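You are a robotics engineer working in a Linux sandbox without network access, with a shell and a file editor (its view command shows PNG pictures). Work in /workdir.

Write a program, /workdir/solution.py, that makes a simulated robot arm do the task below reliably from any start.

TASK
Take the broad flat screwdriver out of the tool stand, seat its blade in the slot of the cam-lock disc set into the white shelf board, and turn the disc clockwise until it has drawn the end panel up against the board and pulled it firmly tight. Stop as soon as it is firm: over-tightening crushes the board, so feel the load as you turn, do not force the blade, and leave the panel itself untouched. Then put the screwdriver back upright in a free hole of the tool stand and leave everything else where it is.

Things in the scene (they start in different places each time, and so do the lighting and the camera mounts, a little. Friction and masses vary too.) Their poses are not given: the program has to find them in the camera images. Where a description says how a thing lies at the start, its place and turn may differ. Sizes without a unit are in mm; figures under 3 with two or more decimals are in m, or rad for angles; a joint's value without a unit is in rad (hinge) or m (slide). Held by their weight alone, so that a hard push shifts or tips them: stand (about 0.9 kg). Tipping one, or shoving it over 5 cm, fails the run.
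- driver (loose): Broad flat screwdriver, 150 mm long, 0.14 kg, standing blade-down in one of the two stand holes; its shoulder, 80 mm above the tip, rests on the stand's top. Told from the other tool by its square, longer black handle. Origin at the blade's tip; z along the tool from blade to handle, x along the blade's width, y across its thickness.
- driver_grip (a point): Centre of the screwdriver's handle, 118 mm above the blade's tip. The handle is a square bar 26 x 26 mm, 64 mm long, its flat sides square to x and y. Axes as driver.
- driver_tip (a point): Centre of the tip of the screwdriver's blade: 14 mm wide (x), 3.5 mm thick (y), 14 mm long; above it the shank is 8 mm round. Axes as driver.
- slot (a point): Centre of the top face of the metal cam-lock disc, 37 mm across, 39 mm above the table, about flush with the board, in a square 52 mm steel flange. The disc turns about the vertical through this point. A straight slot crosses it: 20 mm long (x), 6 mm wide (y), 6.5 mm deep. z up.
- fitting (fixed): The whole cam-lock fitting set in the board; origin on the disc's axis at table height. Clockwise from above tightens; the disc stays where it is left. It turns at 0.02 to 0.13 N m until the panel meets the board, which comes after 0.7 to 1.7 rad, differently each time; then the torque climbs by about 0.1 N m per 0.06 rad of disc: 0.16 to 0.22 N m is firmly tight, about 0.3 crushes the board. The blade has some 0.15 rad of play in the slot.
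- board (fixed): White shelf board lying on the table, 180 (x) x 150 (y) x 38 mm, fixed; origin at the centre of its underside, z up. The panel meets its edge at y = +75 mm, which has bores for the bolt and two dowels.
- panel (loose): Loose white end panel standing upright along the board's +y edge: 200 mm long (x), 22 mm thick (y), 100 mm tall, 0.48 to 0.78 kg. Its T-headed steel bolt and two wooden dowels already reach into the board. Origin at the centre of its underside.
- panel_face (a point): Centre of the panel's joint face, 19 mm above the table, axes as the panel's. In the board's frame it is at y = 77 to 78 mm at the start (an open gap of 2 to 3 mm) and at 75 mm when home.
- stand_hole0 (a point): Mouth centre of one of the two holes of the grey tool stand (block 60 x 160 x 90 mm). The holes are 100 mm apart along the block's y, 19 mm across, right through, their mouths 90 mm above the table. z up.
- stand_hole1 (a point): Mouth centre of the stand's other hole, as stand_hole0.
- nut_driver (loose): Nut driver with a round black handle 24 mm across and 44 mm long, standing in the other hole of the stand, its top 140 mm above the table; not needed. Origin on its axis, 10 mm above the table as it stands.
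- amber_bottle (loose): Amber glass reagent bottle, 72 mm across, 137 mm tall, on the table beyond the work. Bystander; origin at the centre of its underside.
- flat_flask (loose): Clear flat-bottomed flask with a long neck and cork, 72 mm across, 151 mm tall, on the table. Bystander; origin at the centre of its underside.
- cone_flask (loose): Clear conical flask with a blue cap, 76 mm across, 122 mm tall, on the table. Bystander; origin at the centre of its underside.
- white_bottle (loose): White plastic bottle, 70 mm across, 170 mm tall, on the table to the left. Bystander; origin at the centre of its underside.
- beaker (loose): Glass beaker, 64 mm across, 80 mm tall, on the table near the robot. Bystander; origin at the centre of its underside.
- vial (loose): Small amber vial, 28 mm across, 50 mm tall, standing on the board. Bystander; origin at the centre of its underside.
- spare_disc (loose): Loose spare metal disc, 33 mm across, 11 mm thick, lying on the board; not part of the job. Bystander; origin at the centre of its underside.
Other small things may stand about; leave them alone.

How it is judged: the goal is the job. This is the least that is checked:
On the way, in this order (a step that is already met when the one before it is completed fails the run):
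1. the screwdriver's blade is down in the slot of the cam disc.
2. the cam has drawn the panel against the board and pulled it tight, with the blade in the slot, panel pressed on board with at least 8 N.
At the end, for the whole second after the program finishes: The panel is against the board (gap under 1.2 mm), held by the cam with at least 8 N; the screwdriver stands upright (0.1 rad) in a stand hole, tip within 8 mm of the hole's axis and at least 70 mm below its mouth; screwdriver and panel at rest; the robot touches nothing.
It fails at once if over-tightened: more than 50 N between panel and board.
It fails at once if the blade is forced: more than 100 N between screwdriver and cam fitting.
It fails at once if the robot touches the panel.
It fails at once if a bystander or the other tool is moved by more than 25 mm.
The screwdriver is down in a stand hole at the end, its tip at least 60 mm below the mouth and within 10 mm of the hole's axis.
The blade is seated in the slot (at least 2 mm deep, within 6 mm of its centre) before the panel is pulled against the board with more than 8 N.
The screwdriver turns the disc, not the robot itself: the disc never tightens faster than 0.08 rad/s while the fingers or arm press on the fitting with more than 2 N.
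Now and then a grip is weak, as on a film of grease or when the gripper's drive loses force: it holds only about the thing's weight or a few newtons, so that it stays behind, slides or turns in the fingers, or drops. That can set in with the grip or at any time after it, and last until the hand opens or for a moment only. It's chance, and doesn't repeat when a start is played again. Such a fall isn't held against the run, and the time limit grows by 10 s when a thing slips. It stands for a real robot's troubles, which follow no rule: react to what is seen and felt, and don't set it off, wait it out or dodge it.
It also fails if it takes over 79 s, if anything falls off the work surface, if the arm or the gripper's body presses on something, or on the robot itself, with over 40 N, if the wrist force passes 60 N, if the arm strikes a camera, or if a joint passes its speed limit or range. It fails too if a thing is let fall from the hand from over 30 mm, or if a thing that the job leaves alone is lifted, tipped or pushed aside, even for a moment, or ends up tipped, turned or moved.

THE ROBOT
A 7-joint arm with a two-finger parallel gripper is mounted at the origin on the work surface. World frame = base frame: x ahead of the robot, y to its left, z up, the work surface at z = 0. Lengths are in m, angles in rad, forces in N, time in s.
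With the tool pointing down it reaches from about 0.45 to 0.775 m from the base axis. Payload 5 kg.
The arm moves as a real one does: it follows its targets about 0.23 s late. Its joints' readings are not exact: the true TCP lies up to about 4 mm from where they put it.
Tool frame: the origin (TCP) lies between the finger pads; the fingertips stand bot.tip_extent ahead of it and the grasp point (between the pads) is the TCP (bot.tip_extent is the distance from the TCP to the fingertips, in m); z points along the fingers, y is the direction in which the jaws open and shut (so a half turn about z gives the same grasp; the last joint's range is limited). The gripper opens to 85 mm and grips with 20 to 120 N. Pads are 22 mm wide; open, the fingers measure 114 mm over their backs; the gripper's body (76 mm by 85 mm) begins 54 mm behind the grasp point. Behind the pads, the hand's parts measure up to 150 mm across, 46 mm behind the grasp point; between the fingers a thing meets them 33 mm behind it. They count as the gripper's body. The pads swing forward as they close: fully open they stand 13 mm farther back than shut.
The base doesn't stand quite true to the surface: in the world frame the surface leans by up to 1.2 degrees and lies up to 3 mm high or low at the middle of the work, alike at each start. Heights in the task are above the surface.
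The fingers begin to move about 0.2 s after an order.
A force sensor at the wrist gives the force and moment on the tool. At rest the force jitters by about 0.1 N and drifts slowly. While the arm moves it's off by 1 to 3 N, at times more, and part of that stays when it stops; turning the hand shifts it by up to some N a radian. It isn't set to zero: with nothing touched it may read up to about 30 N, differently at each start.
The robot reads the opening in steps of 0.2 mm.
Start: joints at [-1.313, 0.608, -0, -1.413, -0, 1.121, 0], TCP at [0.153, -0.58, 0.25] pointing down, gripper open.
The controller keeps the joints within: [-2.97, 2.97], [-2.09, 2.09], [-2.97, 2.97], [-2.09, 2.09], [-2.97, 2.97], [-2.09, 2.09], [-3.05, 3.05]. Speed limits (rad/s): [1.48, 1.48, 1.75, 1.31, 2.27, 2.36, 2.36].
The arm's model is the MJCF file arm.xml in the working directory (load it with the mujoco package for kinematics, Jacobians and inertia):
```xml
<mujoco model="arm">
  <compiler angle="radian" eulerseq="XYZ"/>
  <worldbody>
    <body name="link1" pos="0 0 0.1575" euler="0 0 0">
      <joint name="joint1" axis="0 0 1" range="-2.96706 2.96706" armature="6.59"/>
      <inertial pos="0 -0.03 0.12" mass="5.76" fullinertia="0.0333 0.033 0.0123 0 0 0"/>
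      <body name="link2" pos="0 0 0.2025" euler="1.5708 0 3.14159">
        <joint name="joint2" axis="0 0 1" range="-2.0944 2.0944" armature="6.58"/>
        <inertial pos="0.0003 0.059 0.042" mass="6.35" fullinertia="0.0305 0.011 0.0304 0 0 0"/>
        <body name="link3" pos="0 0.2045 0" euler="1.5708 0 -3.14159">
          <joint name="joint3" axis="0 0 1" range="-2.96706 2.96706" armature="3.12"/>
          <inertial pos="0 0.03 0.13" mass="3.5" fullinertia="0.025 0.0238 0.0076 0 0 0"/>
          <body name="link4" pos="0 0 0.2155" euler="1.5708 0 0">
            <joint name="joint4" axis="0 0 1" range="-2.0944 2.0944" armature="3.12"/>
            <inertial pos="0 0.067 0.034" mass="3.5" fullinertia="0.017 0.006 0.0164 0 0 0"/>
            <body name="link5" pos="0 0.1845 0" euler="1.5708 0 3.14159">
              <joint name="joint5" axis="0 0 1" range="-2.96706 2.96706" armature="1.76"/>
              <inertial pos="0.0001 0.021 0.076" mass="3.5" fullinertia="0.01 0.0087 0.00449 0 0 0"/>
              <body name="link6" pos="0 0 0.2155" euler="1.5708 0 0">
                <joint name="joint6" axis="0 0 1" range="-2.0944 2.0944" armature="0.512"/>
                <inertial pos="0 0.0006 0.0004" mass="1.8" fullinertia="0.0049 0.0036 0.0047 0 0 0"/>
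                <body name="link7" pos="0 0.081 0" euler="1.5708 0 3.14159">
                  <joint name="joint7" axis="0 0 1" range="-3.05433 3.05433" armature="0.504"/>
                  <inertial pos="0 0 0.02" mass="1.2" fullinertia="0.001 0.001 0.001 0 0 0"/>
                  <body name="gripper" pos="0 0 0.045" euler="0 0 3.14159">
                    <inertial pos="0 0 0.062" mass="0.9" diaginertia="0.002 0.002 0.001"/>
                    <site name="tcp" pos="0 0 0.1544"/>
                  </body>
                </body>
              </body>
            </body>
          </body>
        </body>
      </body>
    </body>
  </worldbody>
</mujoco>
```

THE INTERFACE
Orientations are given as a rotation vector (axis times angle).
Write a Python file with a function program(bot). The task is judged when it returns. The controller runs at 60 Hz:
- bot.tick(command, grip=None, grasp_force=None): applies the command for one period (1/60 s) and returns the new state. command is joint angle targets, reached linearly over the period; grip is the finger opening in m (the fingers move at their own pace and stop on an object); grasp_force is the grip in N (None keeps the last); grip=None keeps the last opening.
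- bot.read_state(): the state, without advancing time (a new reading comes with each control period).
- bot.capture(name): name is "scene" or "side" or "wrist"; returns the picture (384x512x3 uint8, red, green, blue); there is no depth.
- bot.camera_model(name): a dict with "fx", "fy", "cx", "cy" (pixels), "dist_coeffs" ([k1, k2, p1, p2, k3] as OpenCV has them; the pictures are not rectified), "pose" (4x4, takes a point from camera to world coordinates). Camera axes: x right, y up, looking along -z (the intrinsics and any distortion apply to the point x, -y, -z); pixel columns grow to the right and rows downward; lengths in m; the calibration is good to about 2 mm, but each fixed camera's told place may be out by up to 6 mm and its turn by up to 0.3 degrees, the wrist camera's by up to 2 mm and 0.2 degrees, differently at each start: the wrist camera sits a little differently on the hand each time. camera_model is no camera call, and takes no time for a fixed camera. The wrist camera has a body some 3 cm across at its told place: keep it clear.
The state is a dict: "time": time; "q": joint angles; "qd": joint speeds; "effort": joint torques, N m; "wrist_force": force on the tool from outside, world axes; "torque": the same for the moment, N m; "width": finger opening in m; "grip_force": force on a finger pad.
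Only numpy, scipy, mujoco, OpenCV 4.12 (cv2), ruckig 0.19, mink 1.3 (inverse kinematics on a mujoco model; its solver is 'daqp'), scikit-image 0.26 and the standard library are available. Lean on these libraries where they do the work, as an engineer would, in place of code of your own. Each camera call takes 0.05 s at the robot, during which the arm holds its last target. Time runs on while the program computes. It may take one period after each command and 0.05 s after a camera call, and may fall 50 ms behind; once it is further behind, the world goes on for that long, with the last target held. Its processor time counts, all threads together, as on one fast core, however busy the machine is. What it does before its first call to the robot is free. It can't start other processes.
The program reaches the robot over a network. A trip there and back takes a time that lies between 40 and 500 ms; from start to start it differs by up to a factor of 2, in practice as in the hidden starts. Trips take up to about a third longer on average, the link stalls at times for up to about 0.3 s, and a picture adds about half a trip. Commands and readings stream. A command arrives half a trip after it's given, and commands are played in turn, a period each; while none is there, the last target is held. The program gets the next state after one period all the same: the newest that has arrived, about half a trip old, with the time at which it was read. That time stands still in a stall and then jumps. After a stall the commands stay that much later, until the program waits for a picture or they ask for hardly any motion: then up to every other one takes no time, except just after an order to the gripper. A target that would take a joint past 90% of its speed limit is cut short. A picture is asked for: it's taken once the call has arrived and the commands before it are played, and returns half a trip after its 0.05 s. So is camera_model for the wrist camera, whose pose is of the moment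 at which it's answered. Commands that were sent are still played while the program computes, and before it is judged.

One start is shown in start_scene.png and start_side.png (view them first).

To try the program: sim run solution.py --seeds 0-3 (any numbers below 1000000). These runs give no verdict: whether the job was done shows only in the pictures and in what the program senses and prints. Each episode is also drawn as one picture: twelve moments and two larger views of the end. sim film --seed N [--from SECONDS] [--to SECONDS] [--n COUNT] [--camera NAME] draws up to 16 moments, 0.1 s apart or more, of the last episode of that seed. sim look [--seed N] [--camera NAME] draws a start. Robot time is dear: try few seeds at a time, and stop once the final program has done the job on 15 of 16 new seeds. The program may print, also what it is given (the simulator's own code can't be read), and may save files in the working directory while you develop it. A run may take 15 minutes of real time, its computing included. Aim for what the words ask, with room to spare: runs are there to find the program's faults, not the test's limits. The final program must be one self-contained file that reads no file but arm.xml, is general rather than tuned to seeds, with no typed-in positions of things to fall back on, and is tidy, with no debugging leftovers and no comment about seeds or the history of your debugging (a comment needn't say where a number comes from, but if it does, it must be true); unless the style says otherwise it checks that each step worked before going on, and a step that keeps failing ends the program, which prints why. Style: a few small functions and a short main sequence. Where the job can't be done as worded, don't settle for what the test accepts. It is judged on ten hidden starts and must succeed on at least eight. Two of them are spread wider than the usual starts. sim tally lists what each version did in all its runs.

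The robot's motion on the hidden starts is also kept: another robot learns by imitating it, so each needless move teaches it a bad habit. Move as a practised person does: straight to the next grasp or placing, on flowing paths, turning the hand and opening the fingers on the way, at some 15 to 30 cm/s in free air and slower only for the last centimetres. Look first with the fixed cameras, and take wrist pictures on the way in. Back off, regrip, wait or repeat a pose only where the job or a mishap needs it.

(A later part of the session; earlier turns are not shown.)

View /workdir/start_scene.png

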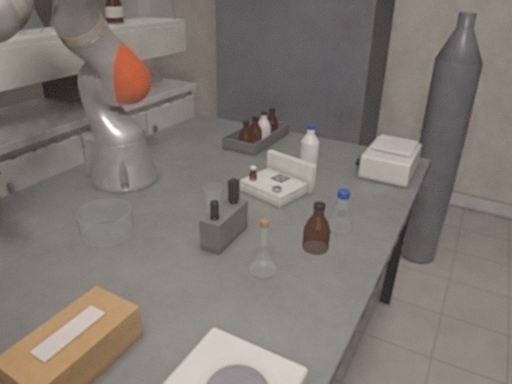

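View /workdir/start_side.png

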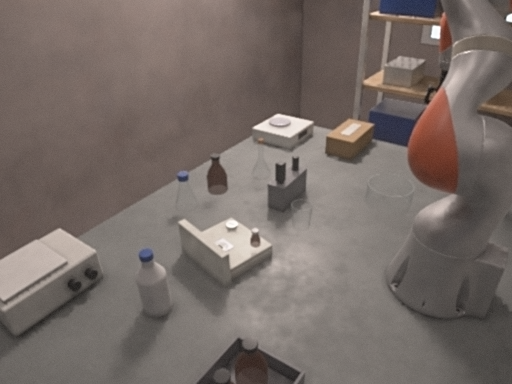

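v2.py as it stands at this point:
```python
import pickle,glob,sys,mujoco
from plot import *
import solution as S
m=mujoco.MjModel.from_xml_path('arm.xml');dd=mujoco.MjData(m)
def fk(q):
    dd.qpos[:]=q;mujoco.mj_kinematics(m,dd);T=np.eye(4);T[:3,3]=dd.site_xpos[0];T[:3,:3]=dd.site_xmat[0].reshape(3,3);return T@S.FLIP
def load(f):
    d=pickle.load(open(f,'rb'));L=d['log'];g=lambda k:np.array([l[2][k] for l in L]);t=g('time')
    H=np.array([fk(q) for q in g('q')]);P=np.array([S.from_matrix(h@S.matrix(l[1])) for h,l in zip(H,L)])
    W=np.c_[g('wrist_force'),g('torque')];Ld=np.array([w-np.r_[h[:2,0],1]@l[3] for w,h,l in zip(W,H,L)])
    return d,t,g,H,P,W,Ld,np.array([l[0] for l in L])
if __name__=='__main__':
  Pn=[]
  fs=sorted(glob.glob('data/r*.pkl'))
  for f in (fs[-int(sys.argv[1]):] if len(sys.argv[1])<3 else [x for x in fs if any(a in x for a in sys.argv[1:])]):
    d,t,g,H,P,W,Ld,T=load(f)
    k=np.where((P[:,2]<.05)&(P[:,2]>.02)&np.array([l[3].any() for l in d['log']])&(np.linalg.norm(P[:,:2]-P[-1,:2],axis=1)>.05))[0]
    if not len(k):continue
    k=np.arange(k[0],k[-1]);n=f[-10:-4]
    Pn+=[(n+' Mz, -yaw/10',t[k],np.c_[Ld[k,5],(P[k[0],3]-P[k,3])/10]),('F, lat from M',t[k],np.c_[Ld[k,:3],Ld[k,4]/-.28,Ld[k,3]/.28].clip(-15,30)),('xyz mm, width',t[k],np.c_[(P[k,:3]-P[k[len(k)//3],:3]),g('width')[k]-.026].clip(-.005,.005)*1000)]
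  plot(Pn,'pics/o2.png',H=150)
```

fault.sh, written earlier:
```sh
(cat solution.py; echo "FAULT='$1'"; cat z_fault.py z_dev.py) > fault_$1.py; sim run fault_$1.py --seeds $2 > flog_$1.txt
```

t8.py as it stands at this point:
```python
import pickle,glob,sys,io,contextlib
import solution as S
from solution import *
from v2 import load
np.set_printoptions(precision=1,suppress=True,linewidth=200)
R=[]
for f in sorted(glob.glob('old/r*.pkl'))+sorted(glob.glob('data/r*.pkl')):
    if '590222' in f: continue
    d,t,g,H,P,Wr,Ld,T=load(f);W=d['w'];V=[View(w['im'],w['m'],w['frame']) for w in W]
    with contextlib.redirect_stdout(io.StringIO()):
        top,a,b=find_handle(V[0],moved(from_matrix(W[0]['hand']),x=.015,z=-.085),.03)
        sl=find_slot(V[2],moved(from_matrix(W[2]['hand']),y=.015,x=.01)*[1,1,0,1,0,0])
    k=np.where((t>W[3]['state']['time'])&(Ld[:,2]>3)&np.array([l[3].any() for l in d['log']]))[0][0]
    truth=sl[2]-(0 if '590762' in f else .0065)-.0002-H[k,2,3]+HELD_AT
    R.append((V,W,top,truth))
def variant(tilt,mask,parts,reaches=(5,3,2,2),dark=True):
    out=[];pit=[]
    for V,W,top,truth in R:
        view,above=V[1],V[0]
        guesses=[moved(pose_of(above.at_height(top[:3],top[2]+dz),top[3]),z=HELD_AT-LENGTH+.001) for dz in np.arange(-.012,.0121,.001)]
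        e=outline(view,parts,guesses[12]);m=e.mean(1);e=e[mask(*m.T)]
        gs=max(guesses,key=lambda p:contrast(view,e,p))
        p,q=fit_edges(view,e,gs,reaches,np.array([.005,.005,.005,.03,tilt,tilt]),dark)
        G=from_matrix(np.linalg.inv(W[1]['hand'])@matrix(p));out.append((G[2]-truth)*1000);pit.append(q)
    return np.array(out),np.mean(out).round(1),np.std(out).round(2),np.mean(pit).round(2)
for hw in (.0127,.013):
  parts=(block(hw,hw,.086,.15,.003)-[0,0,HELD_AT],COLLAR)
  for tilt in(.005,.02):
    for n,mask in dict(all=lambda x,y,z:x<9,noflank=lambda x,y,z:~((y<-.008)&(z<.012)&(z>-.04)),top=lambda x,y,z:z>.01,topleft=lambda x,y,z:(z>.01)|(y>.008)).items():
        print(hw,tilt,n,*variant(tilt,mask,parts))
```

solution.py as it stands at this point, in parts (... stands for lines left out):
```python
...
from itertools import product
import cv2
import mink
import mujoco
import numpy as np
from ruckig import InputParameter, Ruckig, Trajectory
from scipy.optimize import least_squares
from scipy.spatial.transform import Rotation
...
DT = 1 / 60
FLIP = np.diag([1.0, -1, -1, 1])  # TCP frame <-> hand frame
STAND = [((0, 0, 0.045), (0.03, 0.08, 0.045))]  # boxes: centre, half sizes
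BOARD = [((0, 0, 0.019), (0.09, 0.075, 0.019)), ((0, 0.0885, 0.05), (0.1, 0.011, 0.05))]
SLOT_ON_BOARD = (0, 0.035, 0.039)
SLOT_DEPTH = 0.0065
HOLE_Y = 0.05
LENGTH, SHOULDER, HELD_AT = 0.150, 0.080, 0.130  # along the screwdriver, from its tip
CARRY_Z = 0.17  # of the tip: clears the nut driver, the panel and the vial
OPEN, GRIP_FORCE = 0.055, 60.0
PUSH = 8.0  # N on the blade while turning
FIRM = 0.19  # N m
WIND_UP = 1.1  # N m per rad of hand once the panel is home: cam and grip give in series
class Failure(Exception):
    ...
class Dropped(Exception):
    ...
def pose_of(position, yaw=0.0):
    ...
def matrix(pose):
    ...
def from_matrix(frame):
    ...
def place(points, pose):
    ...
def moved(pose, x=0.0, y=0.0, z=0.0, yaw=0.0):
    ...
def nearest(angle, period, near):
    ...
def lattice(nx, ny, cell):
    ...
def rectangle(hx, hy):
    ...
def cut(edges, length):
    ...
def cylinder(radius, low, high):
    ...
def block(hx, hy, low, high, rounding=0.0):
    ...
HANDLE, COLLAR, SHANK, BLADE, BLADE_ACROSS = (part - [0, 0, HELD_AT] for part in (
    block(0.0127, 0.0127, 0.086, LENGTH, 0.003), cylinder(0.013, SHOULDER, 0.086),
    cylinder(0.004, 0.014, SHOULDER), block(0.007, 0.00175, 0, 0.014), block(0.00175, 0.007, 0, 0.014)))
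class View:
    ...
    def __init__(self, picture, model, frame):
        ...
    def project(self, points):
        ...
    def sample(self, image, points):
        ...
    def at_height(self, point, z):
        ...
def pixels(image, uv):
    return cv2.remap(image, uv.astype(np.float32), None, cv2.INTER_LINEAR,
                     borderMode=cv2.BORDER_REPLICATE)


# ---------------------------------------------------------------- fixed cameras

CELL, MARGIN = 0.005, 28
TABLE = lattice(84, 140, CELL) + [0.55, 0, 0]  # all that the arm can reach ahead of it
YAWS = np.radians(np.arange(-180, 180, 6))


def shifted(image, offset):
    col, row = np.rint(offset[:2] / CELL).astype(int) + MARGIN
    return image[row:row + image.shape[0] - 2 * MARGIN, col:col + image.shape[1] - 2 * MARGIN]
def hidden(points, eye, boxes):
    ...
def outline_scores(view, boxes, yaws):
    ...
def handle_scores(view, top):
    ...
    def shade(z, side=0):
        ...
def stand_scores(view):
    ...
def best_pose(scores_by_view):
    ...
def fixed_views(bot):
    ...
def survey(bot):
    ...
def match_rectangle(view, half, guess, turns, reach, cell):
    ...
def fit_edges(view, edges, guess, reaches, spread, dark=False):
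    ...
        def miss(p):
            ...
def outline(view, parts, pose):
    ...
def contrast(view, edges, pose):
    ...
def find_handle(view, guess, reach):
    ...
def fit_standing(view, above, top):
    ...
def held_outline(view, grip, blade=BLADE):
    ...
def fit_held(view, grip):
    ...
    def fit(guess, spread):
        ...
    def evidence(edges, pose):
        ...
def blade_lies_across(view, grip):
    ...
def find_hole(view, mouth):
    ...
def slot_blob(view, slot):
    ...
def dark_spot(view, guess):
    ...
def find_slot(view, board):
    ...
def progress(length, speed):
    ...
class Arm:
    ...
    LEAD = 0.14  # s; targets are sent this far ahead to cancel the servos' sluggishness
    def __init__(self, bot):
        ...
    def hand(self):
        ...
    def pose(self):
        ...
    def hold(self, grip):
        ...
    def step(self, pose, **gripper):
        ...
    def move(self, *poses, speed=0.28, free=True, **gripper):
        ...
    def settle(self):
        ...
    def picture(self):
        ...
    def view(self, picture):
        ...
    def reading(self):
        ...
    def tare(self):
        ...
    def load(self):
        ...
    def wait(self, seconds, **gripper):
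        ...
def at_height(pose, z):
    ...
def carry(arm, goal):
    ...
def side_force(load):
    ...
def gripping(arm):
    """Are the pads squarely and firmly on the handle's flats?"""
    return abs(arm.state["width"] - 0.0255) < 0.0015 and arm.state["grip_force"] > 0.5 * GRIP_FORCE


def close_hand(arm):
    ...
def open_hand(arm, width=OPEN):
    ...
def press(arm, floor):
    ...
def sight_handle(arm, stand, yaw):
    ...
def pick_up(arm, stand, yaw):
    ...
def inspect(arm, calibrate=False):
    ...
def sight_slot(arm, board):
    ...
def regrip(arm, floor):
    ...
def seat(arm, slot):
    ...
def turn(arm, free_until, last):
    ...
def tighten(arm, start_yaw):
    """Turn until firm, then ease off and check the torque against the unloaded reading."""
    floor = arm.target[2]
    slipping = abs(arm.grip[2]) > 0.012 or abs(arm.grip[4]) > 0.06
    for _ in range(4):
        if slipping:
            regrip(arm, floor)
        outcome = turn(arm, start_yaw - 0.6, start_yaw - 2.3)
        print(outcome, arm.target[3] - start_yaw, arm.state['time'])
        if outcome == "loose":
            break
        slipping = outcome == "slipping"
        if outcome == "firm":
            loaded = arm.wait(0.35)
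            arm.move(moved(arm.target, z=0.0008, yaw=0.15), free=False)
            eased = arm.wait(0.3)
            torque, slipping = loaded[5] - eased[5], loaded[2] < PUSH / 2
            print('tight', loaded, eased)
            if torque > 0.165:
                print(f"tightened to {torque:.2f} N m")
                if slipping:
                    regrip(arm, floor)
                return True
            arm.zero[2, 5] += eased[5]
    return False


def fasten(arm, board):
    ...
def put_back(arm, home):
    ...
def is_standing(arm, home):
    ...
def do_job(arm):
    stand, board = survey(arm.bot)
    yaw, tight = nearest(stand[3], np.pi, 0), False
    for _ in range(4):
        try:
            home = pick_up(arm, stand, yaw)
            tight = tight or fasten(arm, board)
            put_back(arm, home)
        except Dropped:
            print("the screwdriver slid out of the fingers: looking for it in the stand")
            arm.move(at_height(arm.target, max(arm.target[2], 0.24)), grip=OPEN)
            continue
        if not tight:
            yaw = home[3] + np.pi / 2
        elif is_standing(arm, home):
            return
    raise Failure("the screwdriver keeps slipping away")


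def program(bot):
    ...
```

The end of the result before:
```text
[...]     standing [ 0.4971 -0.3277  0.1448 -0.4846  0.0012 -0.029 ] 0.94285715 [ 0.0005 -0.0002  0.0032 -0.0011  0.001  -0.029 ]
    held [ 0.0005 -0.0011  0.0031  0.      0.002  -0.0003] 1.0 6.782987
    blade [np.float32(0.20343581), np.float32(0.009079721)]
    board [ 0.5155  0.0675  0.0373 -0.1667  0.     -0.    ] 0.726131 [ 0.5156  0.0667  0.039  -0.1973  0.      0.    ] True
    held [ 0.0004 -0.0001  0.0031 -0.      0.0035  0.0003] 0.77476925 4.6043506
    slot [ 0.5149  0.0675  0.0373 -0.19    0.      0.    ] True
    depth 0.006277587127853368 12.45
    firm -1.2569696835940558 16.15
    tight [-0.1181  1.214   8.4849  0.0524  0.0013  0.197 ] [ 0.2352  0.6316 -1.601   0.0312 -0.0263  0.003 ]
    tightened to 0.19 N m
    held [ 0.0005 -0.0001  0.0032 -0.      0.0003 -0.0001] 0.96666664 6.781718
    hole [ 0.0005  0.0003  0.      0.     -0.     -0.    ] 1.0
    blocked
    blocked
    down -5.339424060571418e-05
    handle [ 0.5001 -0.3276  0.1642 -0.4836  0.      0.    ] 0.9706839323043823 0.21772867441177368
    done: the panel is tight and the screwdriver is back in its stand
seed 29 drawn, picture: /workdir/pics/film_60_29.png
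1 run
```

```bash
cd /workdir; cat > v4.py <<'E'
from v2 import *
d,t,g,H,P,W,Ld,T=load('data/r217049569.pkl');k=(t>14)&(t<29)
Pn=[('Mz',t[k],Ld[k,5]),('Fz, side',t[k],np.c_[Ld[k,2],Ld[k,4]/-.28,Ld[k,3]/.28]),('hand z',t[k],H[k,2,3]*1000),('width',t[k],g('width')[k]*1000),('grip',t[k],g('grip_force')[k])]
d,t,g,H,P,W,Ld,T=load('old/r216508406.pkl');u,i=np.unique(t,return_index=True);tt=np.arange(u[0],u[-1],.05)
X=np.array([np.interp(tt,u,H[i,a,3]) for a in range(3)]).T;Y=np.interp(tt,u,P[i,3])
Pn+=[('speed',tt,np.linalg.norm(np.gradient(X,.05,axis=0),axis=1)),('z',tt,X[:,2]),('yaw',tt,Y),('Fz',t,Ld[:,2].clip(-5,30))]
plot(Pn,'pics/o.png',H=160)
E
python v4.py
```

View /workdir/pics/o.png

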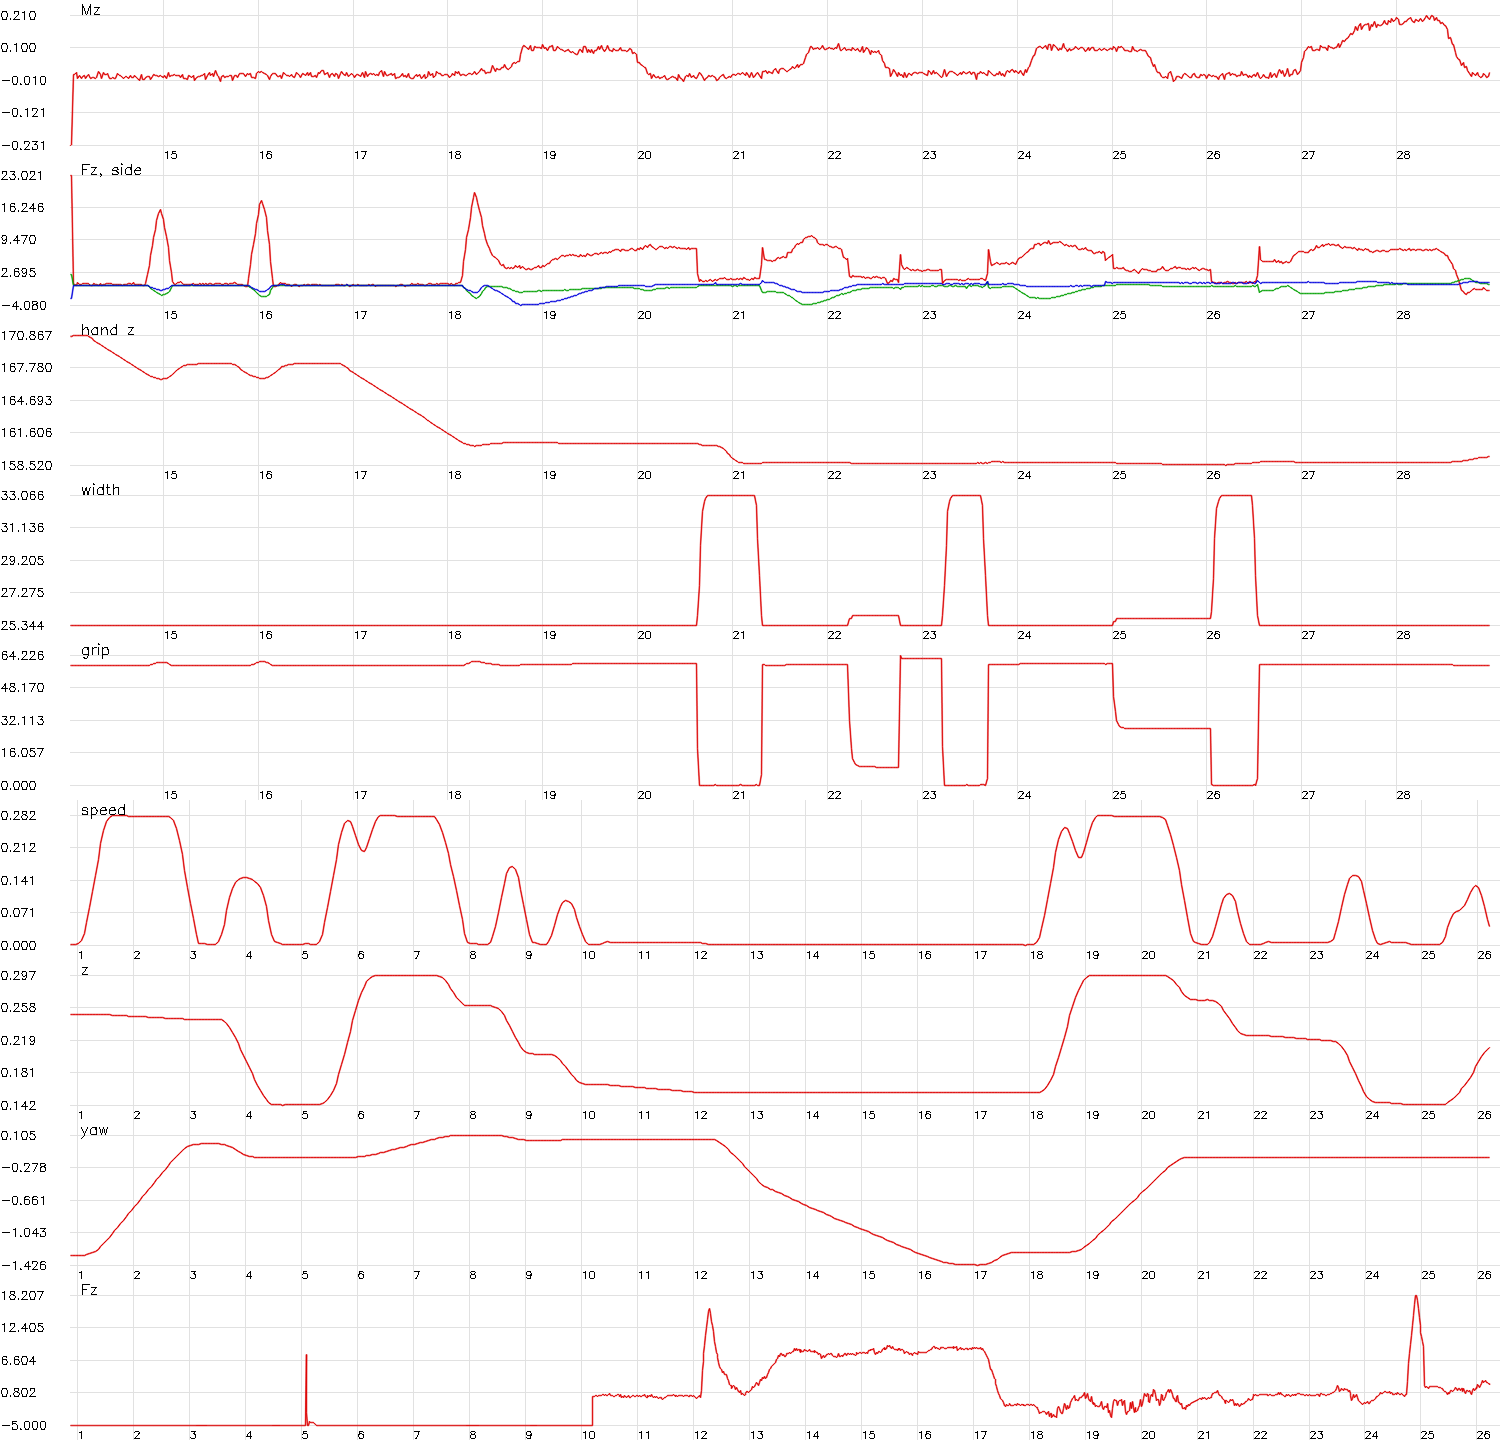

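```bash
cd /workdir; python - <<'E'
import pickle,glob,numpy as np,re
for f in sorted(glob.glob('old/r*.pkl')):
    L=pickle.load(open(f,'rb'))['log'];x=[(l[2]['time'],l[2]['grip_force']) for l in L if l[1].any()]
    b=[(round(t,1),round(g)) for t,g in x if g<45]
    if len(b)>3:print(f,b[0],b[len(b)//2],b[-1])
s=open('e_task.py').read()
s=s.replace('> 0.5 * GRIP_FORCE','> 0.3 * GRIP_FORCE').replace("    for _ in range(4):\n        if slipping","    for _ in range(6):\n        if slipping")
s=s.replace('''            tight = tight or fasten(arm, board)
            put_back(arm, home)
''','''            try:
                tight = tight or fasten(arm, board)
            except Failure:
                put_back(arm, home)
                raise
            put_back(arm, home)
''') if False else s
open('e_task.py','w').write(s)
s=open('b_fixed.py').read().replace("lattice(84, 140","lattice(84, 150");open('b_fixed.py','w').write(s)
E
cat > mk.sh <<'E'
cat a_head.py b_fixed.py c_wrist.py d_arm.py e_task.py > verbose.py; cat verbose.py z_dev.py > dev.py
grep -vE "^\s*print\('|^\s*print\(outcome|view\.dbg" verbose.py > solution.py
E
sed -i 's/cat solution.py/cat verbose.py/' fault.sh; sed -i 's/z=-.004/z=-.005/' z_fault.py; sh mk.sh; sh fault.sh W 29; cut -c1-150 flog_W.txt; sed -n '/wrist camera$/,$p' solution.py
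```

```text
old/r215590091.pkl (16.2, 0) (16.8, 0) (17.4, 0)
old/r215590222.pkl (15.9, 0) (16.5, 0) (17.1, 0)
old/r215590762.pkl (16.9, 20) (17.5, 0) (18.2, 0)
old/r215590764.pkl (24.9, 17) (25.5, 0) (26.1, 0)
old/r216328801.pkl (7.3, 41) (12.6, 31) (17.5, 31)
seed 29: ran (26.03 s, 0.73 s of it while the program computed)
  peaks (forces smoothed over 0.04 s; joint_speed as a share of its limit): {'wrist_N': 16.84, 'joint_speed': 0.48}
  printed:
    data/r217326204.pkl
    handle [ 0.4967 -0.3273  0.159  -0.5036  0.      0.    ] 0.9791147112846375 0.20797747373580933
    standing [ 0.4972 -0.3278  0.1451 -0.4884  0.003  -0.027 ] 0.94285715 [ 0.0006 -0.0002  0.0034  0.0152  0.0028 -0.027 ]
    held [ 0.0006 -0.0009  0.0033  0.      0.0012 -0.0001] 0.96666664 6.989938
    blade [np.float32(0.24782553), np.float32(-0.0062031215)]
    board [ 0.5155  0.0674  0.0375 -0.1668  0.     -0.0001] 0.6878044 [ 0.5156  0.0665  0.039  -0.1955  0.      0.    ] True
    held [ 0.0006 -0.0003  0.0033 -0.      0.0023  0.0002] 0.71482545 4.7348704
    slot [ 0.515   0.0677  0.0325 -0.1976  0.      0.    ] True
    depth 0.0011574323357273555 10.6667
    firm -1.2588592100951583 15.4167
    tight [ 0.1875  0.6322  8.4063  0.0199 -0.024   0.1926] [ 0.3419  0.9877 -1.2365  0.0275 -0.0243  0.0094]
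    tightened to 0.18 N m
    held [ 0.0006 -0.0002  0.0034  0.      0.0002  0.0001] 0.96666664 6.757239
    hole [ 0.0004  0.0002 -0.      0.     -0.     -0.    ] 1.0
    down -6.905078499755413e-05
    handle [ 0.4989 -0.3274  0.1644 -0.5036  0.      0.    ] 0.9778106808662415 0.24331068992614746
    done: the panel is tight and the screwdriver is back in its stand
seed 29 drawn, picture: /workdir/pics/film_61_29.png
1 run
# ---------------------------------------------------------------- wrist camera

def match_rectangle(view, half, guess, turns, reach, cell):
    """Best pose of a level rectangle near the guess, its score, and the score at each turn."""
    half, r = np.array(half) / cell, round(reach / cell)
    nx, ny = np.ceil(half).astype(int) + r + 2
    smooth = cv2.GaussianBlur(view.rgb, (0, 0), 0.6)
    found = []
    for turn in turns:
        pose = moved(guess, yaw=turn)
        flat = view.sample(smooth, place(lattice(nx, ny, cell), pose))
        score = 0
        for axis in (0, 1):
            along = np.eye(2, dtype=int)[1 - axis]
            g = cv2.blur(cv2.Sobel(flat, -1, 1 - axis, axis) / (8000 * cell), 1 + 4 * along)
            g /= np.sqrt((g * g).mean(axis=2, keepdims=True) + 9)
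            g = cv2.blur(g, 1 + 2 * int(0.8 * half[1 - axis]) * along)
            g = np.sqrt(cv2.GaussianBlur(np.sqrt((g * g).mean(axis=2)), (0, 0), 0.0006 / cell))
            for side in (-1, 1):
                middle = [nx, ny] + side * half * (1 - along)
                score += cv2.getRectSubPix(g, (2 * r + 1, 2 * r + 1), middle.tolist()) / 4
        _, best, _, at = cv2.minMaxLoc(score)
        found.append((best, moved(pose, *(np.array(at) - r) * cell)))
    best, pose = max(found, key=lambda f: f[0])
    return pose, best, np.array([f[0] for f in found])


def fit_edges(view, edges, guess, reaches, spread, dark=False):
    """Refine a pose so that the model's edges lie on the picture's; also the share that do."""
    pose, middles = guess, edges.mean(axis=1)
    for reach in reaches:
        a, b = view.project(place(edges, pose)).transpose(1, 0, 2)
        normal = (b - a) @ [[0, -1], [1, 0]] / np.linalg.norm(b - a, axis=1, keepdims=True)
        steps = np.arange(-reach - 1, reach + 1.1, 0.5)
        profile = np.mean([pixels(view.linear, p[:, None] + normal[:, None] * steps[:, None])
                           for p in np.linspace(a, b, 9)[1:-1]], axis=0)
        slope = profile[:, 2:] - profile[:, :-2]
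        slope = np.linalg.norm(np.maximum(slope, 0) if dark else slope, axis=2)
        peak = (slope * np.exp(-0.5 * (steps[1:-1] / reach) ** 2))[:, 1:-1].argmax(axis=1)
        left, top, right = (slope[np.arange(len(peak)), peak + k] for k in range(3))
        offset = steps[peak + 2] + np.clip((right - left) / np.maximum(8 * top - 4 * (left + right), 1e-6), -0.5, 0.5)
        seen = view.project(place(middles, pose)) + normal * offset[:, None]
        weight = np.clip((top - 2) / 10, 0, 1)

        def miss(p):
            return ((view.project(place(middles, p)) - seen) * normal).sum(axis=1)

        soft = 0.3 * reach
        pose = least_squares(lambda p: np.r_[weight * soft * np.arctan(miss(p) / soft), (p - guess) / spread],
                             pose, x_scale=spread, max_nfev=6).x
    return pose, np.mean(weight * (abs(miss(pose)) < 0.8))


def outline(view, parts, pose):
    """Short pieces of the silhouette of a body made of convex parts, in the body's frame."""
    corners = [view.project(place(part, pose)).astype(np.float32) for part in parts]
    hulls = [cv2.convexHull(uv, returnPoints=False)[:, 0] for uv in corners]
    pieces = []
    for k, (part, uv, hull) in enumerate(zip(parts, corners, hulls)):
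        others = [corners[n][hulls[n]] for n in range(len(parts)) if n != k]
        for i, j in zip(hull, np.roll(hull, -1)):
            run = np.linspace(part[i], part[j], round(np.linalg.norm(uv[i] - uv[j]) / 4) + 1)
            middles = view.project(place((run[:-1] + run[1:]) / 2, pose))
            pieces += [run[n:n + 2] for n, middle in enumerate(middles)
                       if all(cv2.pointPolygonTest(o, middle.tolist(), True) < -1 for o in others)]
    return np.array(pieces)


def contrast(view, edges, pose):
    """How much lighter the picture is just outside these edges than just inside."""
    a, b = view.project(place(edges, pose)).transpose(1, 0, 2)
    normal = (b - a) @ [[0, -1], [1, 0]] / np.linalg.norm(b - a, axis=1, keepdims=True)
    inside, outside = pixels(view.log, (a + b) / 2 + np.array([-1.5 * normal, 1.5 * normal]))
    return np.clip(outside - inside, -0.1, 0.25).mean()


def find_handle(view, guess, reach):
    """Pose of the handle's top near the guess; None if there is no clear square (not a circle)."""
    half = (0.0125, 0.0125)
    top, score, by_turn = match_rectangle(view, half, guess, np.arange(-8, 8) * np.pi / 32, reach, 0.001)
    top, _, _ = match_rectangle(view, half, top, np.linspace(-0.08, 0.08, 9), 0.002, 0.0003)
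    return top if score > 0.85 and score - by_turn.min() > 0.1 else None


def fit_standing(view, above, top):
    """Pose of the grip point of the standing screwdriver, from close by; its size gives its height."""
    guesses = [moved(pose_of(above.at_height(top[:3], top[2] + dz), top[3]), z=HELD_AT - LENGTH + 0.001)
               for dz in np.arange(-0.012, 0.0121, 0.001)]
    edges = outline(view, (HANDLE, COLLAR), guesses[12])
    guess = max(guesses, key=lambda pose: contrast(view, edges, pose))
    return fit_edges(view, edges, guess, (5, 3, 2, 2), np.array([0.005, 0.005, 0.005, 0.03, 0.02, 0.02]), True)


def held_outline(view, grip, blade=BLADE):
    """The part of the held screwdriver's silhouette that the fingers leave clear."""
    edges = outline(view, (HANDLE, COLLAR, SHANK, blade), grip)
    x, y, z = edges.mean(axis=1).T
    far_top = (x < -0.01) & (abs(y) < 0.007) & (z > LENGTH - HELD_AT - 0.003)
    return edges[far_top | ((x > -0.005) & (place(edges.mean(axis=1), grip)[:, 2] < -0.028))]


def fit_held(view, grip):
    """Pose of the grip point in the hand, searched for anew if the tool has slid or swung."""
    def fit(guess, spread):
        found, share = fit_edges(view, held_outline(view, guess), guess, (5, 3, 2, 2), spread, True)
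        return evidence(held_outline(view, found), found), share, found

    def evidence(edges, pose):
        return contrast(view, edges, pose) * len(edges)

    spread = np.array([0.0005, 0.003, 0.002, 0.002, 0.02, 0.002])
    score, share, found = fit(grip, spread)
    if share < 0.6:
        tries = []
        for pitch, near in product(np.arange(-0.4, 0.41, 0.025), (-0.03, -0.012, 0.006)):
            poses = [np.r_[place([0, 0, near + slide], np.r_[grip[:2], 0, 0, pitch, 0]), 0, pitch, 0]
                     for slide in np.arange(-0.009, 0.008, 0.0015)]
            edges = held_outline(view, poses[6])
            tries += [(evidence(edges, pose), pose) for pose in poses]
        other = fit(max(tries, key=lambda t: t[0])[1], 3 * spread)
        if other[0] > 1.2 * score and other[1] > max(0.5, share + 0.15):
            score, share, found = other
    return found if share > 0.35 else None


def blade_lies_across(view, grip):
    """The square handle does not tell which way the blade faces."""
    scores = []
    for blade in (BLADE, BLADE_ACROSS):
        edges = held_outline(view, grip, blade)
        scores.append(contrast(view, edges[edges[:, :, 2].max(axis=1) < 0.0141 - HELD_AT], grip))
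    return scores[1] > scores[0] + 0.02


def find_hole(view, mouth):
    rim = cylinder(0.0105, 0, 0)[::2]  # the mouth is chamfered
    edges = np.stack([rim, np.roll(rim, -1, axis=0)], axis=1)
    found, share = fit_edges(view, edges, mouth, (5, 3, 2), np.array([0.004, 0.004, 1e-4, 1e-3, 1e-3, 1e-3]))
    return pose_of(found[:3], mouth[3]) if share > 0.6 else mouth


def slot_blob(view, slot):
    """Centre and direction of the black slot near the guess, and whether it has the slot's size."""
    patch = lattice(26, 14, 0.0005)
    for _ in range(3):
        shade = view.sample(view.linear, place(patch, slot)).mean(axis=2)
        black, metal = np.percentile(shade, [8, 50])
        m = cv2.moments(np.clip(1.75 - 2.5 * (shade - black) / (metal - black + 1e-3), 0, 1).astype(np.float32))
        centre = (np.array([m["m10"], m["m01"]]) / m["m00"] - [26, 14]) * 0.0005
        slot = moved(slot, *centre, yaw=0.5 * np.arctan2(2 * m["mu11"], m["mu20"] - m["mu02"]))
    length, width = 0.0005 * np.sqrt(12 * np.array([m["mu20"], m["mu02"]]) / m["m00"])
    return slot, 0.0165 < length < 0.022 and 0.004 < width < 0.0072


def dark_spot(view, guess):
    """The point near the guess that is darkest against all that surrounds it."""
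    patch = place(lattice(48, 48, 0.001), guess)
    shade = cv2.GaussianBlur(view.sample(view.log, patch), (0, 0), 1.5)
    ring = cv2.circle(np.zeros((29, 29), np.uint8), (14, 14), 14, 1)
    depth = cv2.GaussianBlur(cv2.erode(shade, ring) - shade, (0, 0), 3)[14:-14, 14:-14]
    return patch[14:-14, 14:-14][np.unravel_index(depth.argmax(), depth.shape)]


def find_slot(view, board):
    """Pose of the slot, its height taken from the size of the board and the flange."""
    spot = pose_of(dark_spot(view, pose_of(place(SLOT_ON_BOARD, board), board[3])), board[3])
    slot, _, _ = match_rectangle(view, (0.0095, 0.0028), spot, np.arange(-8, 8) * np.pi / 16, 0.005, 0.0005)
    slot, ok = slot_blob(view, slot)
    top, _, _ = match_rectangle(view, (0.026, 0.026), pose_of(slot[:3], board[3]), np.linspace(-0.2, 0.2, 11), 0.001, 0.001)
    edges = cut(np.r_[rectangle(0.09, 0.075)[1:] + [0, 0, 0.038] - SLOT_ON_BOARD, rectangle(0.026, 0.026)], 0.013)
    top, share = fit_edges(view, edges, top, (7, 4, 2, 2), np.array([0.002, 0.002, 0.01, 0.1, 0.002, 0.002]))
    return pose_of(view.at_height(slot[:3], top[2]), slot[3]) if ok and share > 0.4 else None


# ---------------------------------------------------------------- arm

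def progress(length, speed):
    """Share of a move done at each tick, and the tick at which it starts to slow down."""
    request, path = InputParameter(1), Trajectory(1)
    request.current_position, request.target_position = [0.0], [length]
    request.max_velocity, request.max_acceleration, request.max_jerk = [speed], [0.7], [4.0]
    Ruckig(1).calculate(request, path)
    states = np.array([path.at_time(t) for t in np.arange(DT, path.duration + DT, DT)])[:, :, 0]
    return states[:, 0] / length, int(np.argmax(states[:, 2] < -1e-6))


class Arm:
    """Moves the work frame: the hand, or the screwdriver's tip while it is held."""

    LEAD = 0.14  # s; targets are sent this far ahead to cancel the servos' sluggishness

    def __init__(self, bot):
        self.bot, self.state = bot, bot.read_state()
        model = mujoco.MjModel.from_xml_path("arm.xml")
        self.sent, self.read = mink.Configuration(model, self.state["q"]), mink.Configuration(model)
        self.tasks = [mink.FrameTask("tcp", "site", 1.0, 0.5), mink.PostureTask(model, [0, 0, 0.3, 0, 0, 0, 0])]
        self.tasks[1].set_target(np.zeros(7))
        self.camera = bot.camera_model("wrist")
        self.mount = np.linalg.inv(self.hand()) @ self.camera["pose"]
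        self.grip, self.tool = None, np.zeros(6)
        self.target = self.pose()
        self.free, self.zero = [], np.zeros((3, 6))

    def hand(self):
        self.read.update(self.state["q"])
        return self.read.get_transform_frame_to_world("tcp", "site").as_matrix() @ FLIP

    def pose(self):
        return from_matrix(self.hand() @ matrix(self.tool))

    def hold(self, grip):
        """Note where the screwdriver's grip point is in the hand (None: the hand is empty)."""
        tool = np.zeros(6)
        if grip is not None:
            tool[:3] = place([0, 0, -HELD_AT], grip)
            tool[4] = grip[4] if abs(grip[4]) > 0.035 else 0
        self.target = from_matrix(matrix(self.target) @ np.linalg.inv(matrix(self.tool)) @ matrix(tool))
        self.grip, self.tool = grip, tool

    def step(self, pose, **gripper):
        self.target = pose
        self.tasks[0].set_target(mink.SE3.from_matrix(matrix(pose) @ np.linalg.inv(matrix(self.tool)) @ FLIP))
        for _ in range(2):
            self.sent.integrate_inplace(mink.solve_ik(self.sent, self.tasks, 1.0, "daqp", damping=1e-6), 1.0)
        self.state = self.bot.tick(self.sent.q, **gripper)
        if self.grip is not None and self.state["width"] < 0.02:
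            self.hold(None)
            raise Dropped

    def move(self, *poses, speed=0.28, free=True, **gripper):
        """Pass the poses in one flowing move: each leg starts as the one before slows down."""
        path, start, here = np.tile(self.target, (1, 1)), 0, self.target
        for pose in poses:
            leg = pose - here
            share, slowing = progress(max(np.linalg.norm(leg[:3]), 0.23 * np.linalg.norm(leg[3:]), 1e-4), speed)
            start = max(start, len(path) - len(share))
            path = np.pad(path, ((0, start + len(share) + 1 - len(path)), (0, 0)), mode="edge")
            path[start + 1:] += share[:, None] * leg
            start, here = start + slowing, pose
        for k, pose in enumerate(path + self.LEAD * np.diff(path, axis=0, append=path[-1:]) / DT):
            self.step(pose, **gripper)
            if free and k > 30:
                self.free.append(self.reading())

    def settle(self):
        for _ in range(60):
            if np.abs((self.pose() - self.target) * [1, 1, 1, 0.1, 0.1, 0.1]).max() < 0.0006:
                break
            self.step(self.target)

    def picture(self):
        self.settle()
        picture = self.bot.capture("wrist")
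        self.state = self.bot.read_state()
        return picture

    def view(self, picture):
        return View(picture, self.camera, self.hand() @ self.mount)

    # The wrist sensor's offset is a sinusoid of the hand's yaw, learned while nothing is touched.
    def reading(self):
        cos, sin = self.hand()[:2, 0]
        return np.r_[cos, sin, 1, self.state["wrist_force"], self.state["torque"]]

    def tare(self):
        """Fit the sensor's offset, and make it exact for the present, unloaded pose."""
        self.settle()
        for _ in range(10):
            self.step(self.target)
            self.free.append(self.reading())
        data = np.array(self.free)
        for k in range(6):
            prior = np.diag([0, 0, 0.3] if k == 5 else [1, 1, 0])  # the twist has hardly any constant part
            self.zero[:, k] = np.linalg.lstsq(np.r_[data[:, :3], prior], np.r_[data[:, 3 + k], 0, 0, 0])[0]
        now = data[-10:].mean(axis=0)
        self.zero[2] += now[3:] - now[:3] @ self.zero

    def load(self):
        """Force and moment on the tool, in world axes."""
        now = self.reading()
        return now[3:] - now[:3] @ self.zero

    def wait(self, seconds, **gripper):
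        """Stay put; returns the mean load of the last few ticks."""
        loads = []
        for _ in range(round(seconds / DT)):
            self.step(self.target, **gripper)
            loads.append(self.load())
        return np.mean(loads[-8:], axis=0)


# ---------------------------------------------------------------- the job

def at_height(pose, z):
    return np.r_[pose[:2], z, pose[3], 0, 0]


def carry(arm, goal):
    """Take the screwdriver up, across and down to the goal."""
    arm.move(at_height(arm.target, CARRY_Z), at_height(goal, CARRY_Z), goal)


def side_force(load):
    """Level force on the tip, from the moment at the wrist, which drifts far less than the force."""
    return np.array([-load[4], load[3]]) / 0.28


def gripping(arm):
    """Are the pads squarely and firmly on the handle's flats?"""
    return abs(arm.state["width"] - 0.0255) < 0.0015 and arm.state["grip_force"] > 0.3 * GRIP_FORCE


def close_hand(arm):
    for _ in range(60):
        arm.step(arm.target, grip=0.0, grasp_force=GRIP_FORCE)
        if gripping(arm):
            return True
    return False


def open_hand(arm, width=OPEN):
    arm.hold(None)
    for _ in range(60):
        arm.step(arm.target, grip=width)
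        if arm.state["width"] > min(width, 0.04) - 0.001:
            break


def press(arm, floor):
    """Creep down until the tip meets something (True) or reaches the height `floor`."""
    for _ in range(round(12 / DT)):
        z = arm.pose()[2]
        if arm.load()[2] > 3.5:
            arm.step(at_height(arm.target, z))
            return True
        if z < floor:
            break
        # Never more than 1.6 mm ahead of the arm, so that a stalled link cannot build up force.
        arm.step(at_height(arm.target, max(arm.target[2] - 0.02 * DT, z - 0.0016)))
    return False


def sight_handle(arm, stand, yaw):
    """Move over the stand and find the top of the square handle, in either hole."""
    for side in (1, -1):
        guess = pose_of(place([0, side * HOLE_Y, 0.159], stand), yaw)
        arm.move(moved(guess, x=-0.015, z=0.085), grip=OPEN)
        view = arm.view(arm.picture())
        top = find_handle(view, guess, 0.03)
        if top is not None:
            return view, top
    raise Failure("the screwdriver is not to be seen in the stand")


def pick_up(arm, stand, yaw):
    """Grip the screwdriver; returns the pose of its tip as it stands in the hole."""
    for _ in range(3):
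        above, top = sight_handle(arm, stand, yaw)
        grasp = moved(top, z=HELD_AT - LENGTH + 0.003)
        arm.move(moved(grasp, z=0.05), grasp)
        standing, share = fit_standing(arm.view(arm.picture()), above, top)
        grip = from_matrix(np.linalg.inv(arm.hand()) @ matrix(standing))
        if share > 0.4 and close_hand(arm):
            arm.hold(grip * [1, 0, 1, 0, 0, 0])
            return arm.target
        open_hand(arm)
        arm.move(moved(arm.target, z=0.06))
    raise Failure("cannot get a square, firm grip on the handle")


def inspect(arm, calibrate=False):
    """Take a wrist picture and update the screwdriver's place in the hand; returns the view."""
    for _ in range(3):
        picture = arm.picture()
        grip = fit_held(View(picture, arm.camera, arm.mount), arm.grip)
        if grip is not None:
            break
        arm.move(moved(arm.target, x=0.02, z=0.02))  # for another background
    else:
        raise Failure("the screwdriver's place in the hand cannot be made out")
    tip = place([0, 0, -HELD_AT], grip)
    if calibrate:  # the jaws centre the handle, so any offset between them is the camera's
        arm.mount[1, 3] -= tip[1]
    if calibrate or np.linalg.norm(tip - arm.tool[:3]) > 0.0015:
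        arm.hold(grip * [1, 0, 1, 0, 1, 0])
    return arm.view(picture)


def sight_slot(arm, board):
    """Carry the screwdriver over the board, whose white shows up the blade, and find the slot.

    Returns None if the blade lies across the jaws."""
    guess = pose_of(place(SLOT_ON_BOARD, board), board[3])
    for aside in (-0.048, -0.065):
        carry(arm, moved(guess, x=-0.02, y=aside, z=0.095))
        view = inspect(arm, calibrate=True)
        if blade_lies_across(View(view.rgb, arm.camera, arm.mount), arm.grip):
            return None
        slot = find_slot(view, board)
        if slot is not None:
            return slot
    raise Failure("the slot is not to be seen")


def regrip(arm, floor):
    """Renew a slipping grip while the blade stands on the cam at the height `floor`."""
    print("the grip is slipping: renewing it")
    twist = max(arm.state["width"] - 0.0255, 0) / 0.02
    arm.move(moved(at_height(arm.pose(), arm.target[2]), yaw=twist + 0.1), free=False)
    upright = at_height(arm.target, floor + HELD_AT)
    for _ in range(2):
        open_hand(arm, 0.033)
        arm.move(upright, free=False)
        arm.settle()
        if close_hand(arm):
            return arm.hold(np.zeros(6))
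    raise Failure("the grip cannot be renewed")


def seat(arm, slot):
    """Lower the blade into the slot, feeling for it sideways if it lands on the disc."""
    arm.move(moved(slot, x=-0.017, z=0.04))
    closer, ok = slot_blob(inspect(arm), slot)
    slot = closer if ok else slot
    arm.move(moved(slot, z=0.015), moved(slot, z=0.004), speed=0.12)
    arm.tare()
    touches = []
    for aside in (0.0018, -0.0018, 0.0034, -0.0034, 0):
        if not press(arm, slot[2] - SLOT_DEPTH - 0.006):
            regrip(arm, slot[2] - SLOT_DEPTH)
            return False
        touch = arm.target
        touches.append(touch[2])
        if touch[2] < max(slot[2], touches[0]) - 0.004:
            return True
        arm.move(moved(touch, z=0.0012), at_height(moved(slot, y=aside), touch[2] + 0.0012), free=False)
        if np.linalg.norm(side_force(arm.wait(0.35))) > 1.0:  # a wall: it is in the slot after all
            arm.move(touch, free=False)
            return True
    return False


def turn(arm, free_until, last):
    """Turn clockwise, pressing lightly and yielding sideways: "firm", "slipping" or "loose".

    The panel cannot be home before the yaw `free_until`, and must be by the yaw `last`."""
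    start, load = arm.pose(), np.zeros(6)
    yaw = start[3]
    for _ in range(round(20 / DT)):
        now = arm.pose()
        load += 0.25 * (arm.load() - load)
        yaw += 0.25 * (now[3] - yaw)
        if load[5] > FIRM - 0.008:
            return "firm"
        if not gripping(arm) or now[2] < start[2] - 0.002:
            return "slipping"
        if yaw < last or arm.state["q"][6] > 2.95:
            break
        # Only as far ahead as would just reach FIRM if the panel met the board this instant.
        limit = min(yaw - max((FIRM + 0.005 - load[5]) / WIND_UP, 0.012), free_until)
        pose = arm.target.copy()
        pose[3] -= np.clip(pose[3] - limit, 0, 0.7 * DT)
        pose[:2] += np.clip(0.0006 * side_force(load), -0.003, 0.003) * DT
        pose[2] += 0.0001 * (load[2] - PUSH) * DT
        arm.step(pose)
    return "loose"


def tighten(arm, start_yaw):
    """Turn until firm, then ease off and check the torque against the unloaded reading."""
    floor = arm.target[2]
    slipping = abs(arm.grip[2]) > 0.012 or abs(arm.grip[4]) > 0.06
    for _ in range(6):
        if slipping:
            regrip(arm, floor)
        outcome = turn(arm, start_yaw - 0.6, start_yaw - 2.3)
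        if outcome == "loose":
            break
        slipping = outcome == "slipping"
        if outcome == "firm":
            loaded = arm.wait(0.35)
            arm.move(moved(arm.target, z=0.0008, yaw=0.15), free=False)
            eased = arm.wait(0.3)
            torque, slipping = loaded[5] - eased[5], loaded[2] < PUSH / 2
            if torque > 0.165:
                print(f"tightened to {torque:.2f} N m")
                if slipping:
                    regrip(arm, floor)
                return True
            arm.zero[2, 5] += eased[5]
    return False


def fasten(arm, board):
    """Seat the blade and tighten the cam; False if the screwdriver must be gripped the other way."""
    start_yaw = None
    for _ in range(3):
        slot = sight_slot(arm, board)
        if slot is None:
            return False
        if start_yaw is None:  # of the slot's two directions, one that leaves the wrist room to turn
            start_yaw = nearest(slot[3], np.pi, np.arctan2(slot[1], slot[0]) + 0.75)
        slot[3] = nearest(slot[3], np.pi, start_yaw - 0.9)
        if seat(arm, slot) and tighten(arm, start_yaw):
            return True
    raise Failure("the blade does not seat, or the cam does not come tight")


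def put_back(arm, home):
    """Stand the screwdriver in its hole and let go."""
    mouth = moved(home, z=SHOULDER)
    carry(arm, moved(mouth, x=-0.015, z=0.045))
    mouth = find_hole(inspect(arm), mouth)
    for x, y in ((0, 0), (0.003, 0), (-0.003, 0), (0, 0.004), (0, -0.004), (0.006, 0), (-0.006, 0)):
        arm.move(moved(mouth, x, y, 0.012), moved(mouth, x, y, 0.003), speed=0.12)
        arm.tare()
        if not press(arm, mouth[2] - 0.003):
            break
    else:
        raise Failure("the blade does not go into the stand's hole")
    arm.move(at_height(arm.target, home[2] + 0.003), speed=0.15, free=False)
    arm.settle()
    if not press(arm, home[2] + HELD_AT + arm.tool[2] - 0.018):
        raise Failure("the screwdriver does not come to rest on the stand")
    open_hand(arm)
    arm.move(moved(arm.target, z=0.02), moved(home, z=LENGTH + 0.045))


def is_standing(arm, home):
    return find_handle(arm.view(arm.picture()), moved(home, z=LENGTH - 0.001), 0.008) is not None


def do_job(arm):
    stand, board = survey(arm.bot)
    yaw, tight = nearest(stand[3], np.pi, 0), False
    for _ in range(4):
        try:
            home = pick_up(arm, stand, yaw)
            tight = tight or fasten(arm, board)
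            put_back(arm, home)
        except Dropped:
            print("the screwdriver slid out of the fingers: looking for it in the stand")
            arm.move(at_height(arm.target, max(arm.target[2], 0.24)), grip=OPEN)
            continue
        if not tight:
            yaw = home[3] + np.pi / 2
        elif is_standing(arm, home):
            return
    raise Failure("the screwdriver keeps slipping away")


def program(bot):
    try:
        do_job(Arm(bot))
        print("done: the panel is tight and the screwdriver is back in its stand")
    except Failure as reason:
        print(f"stopped: {reason}")
```

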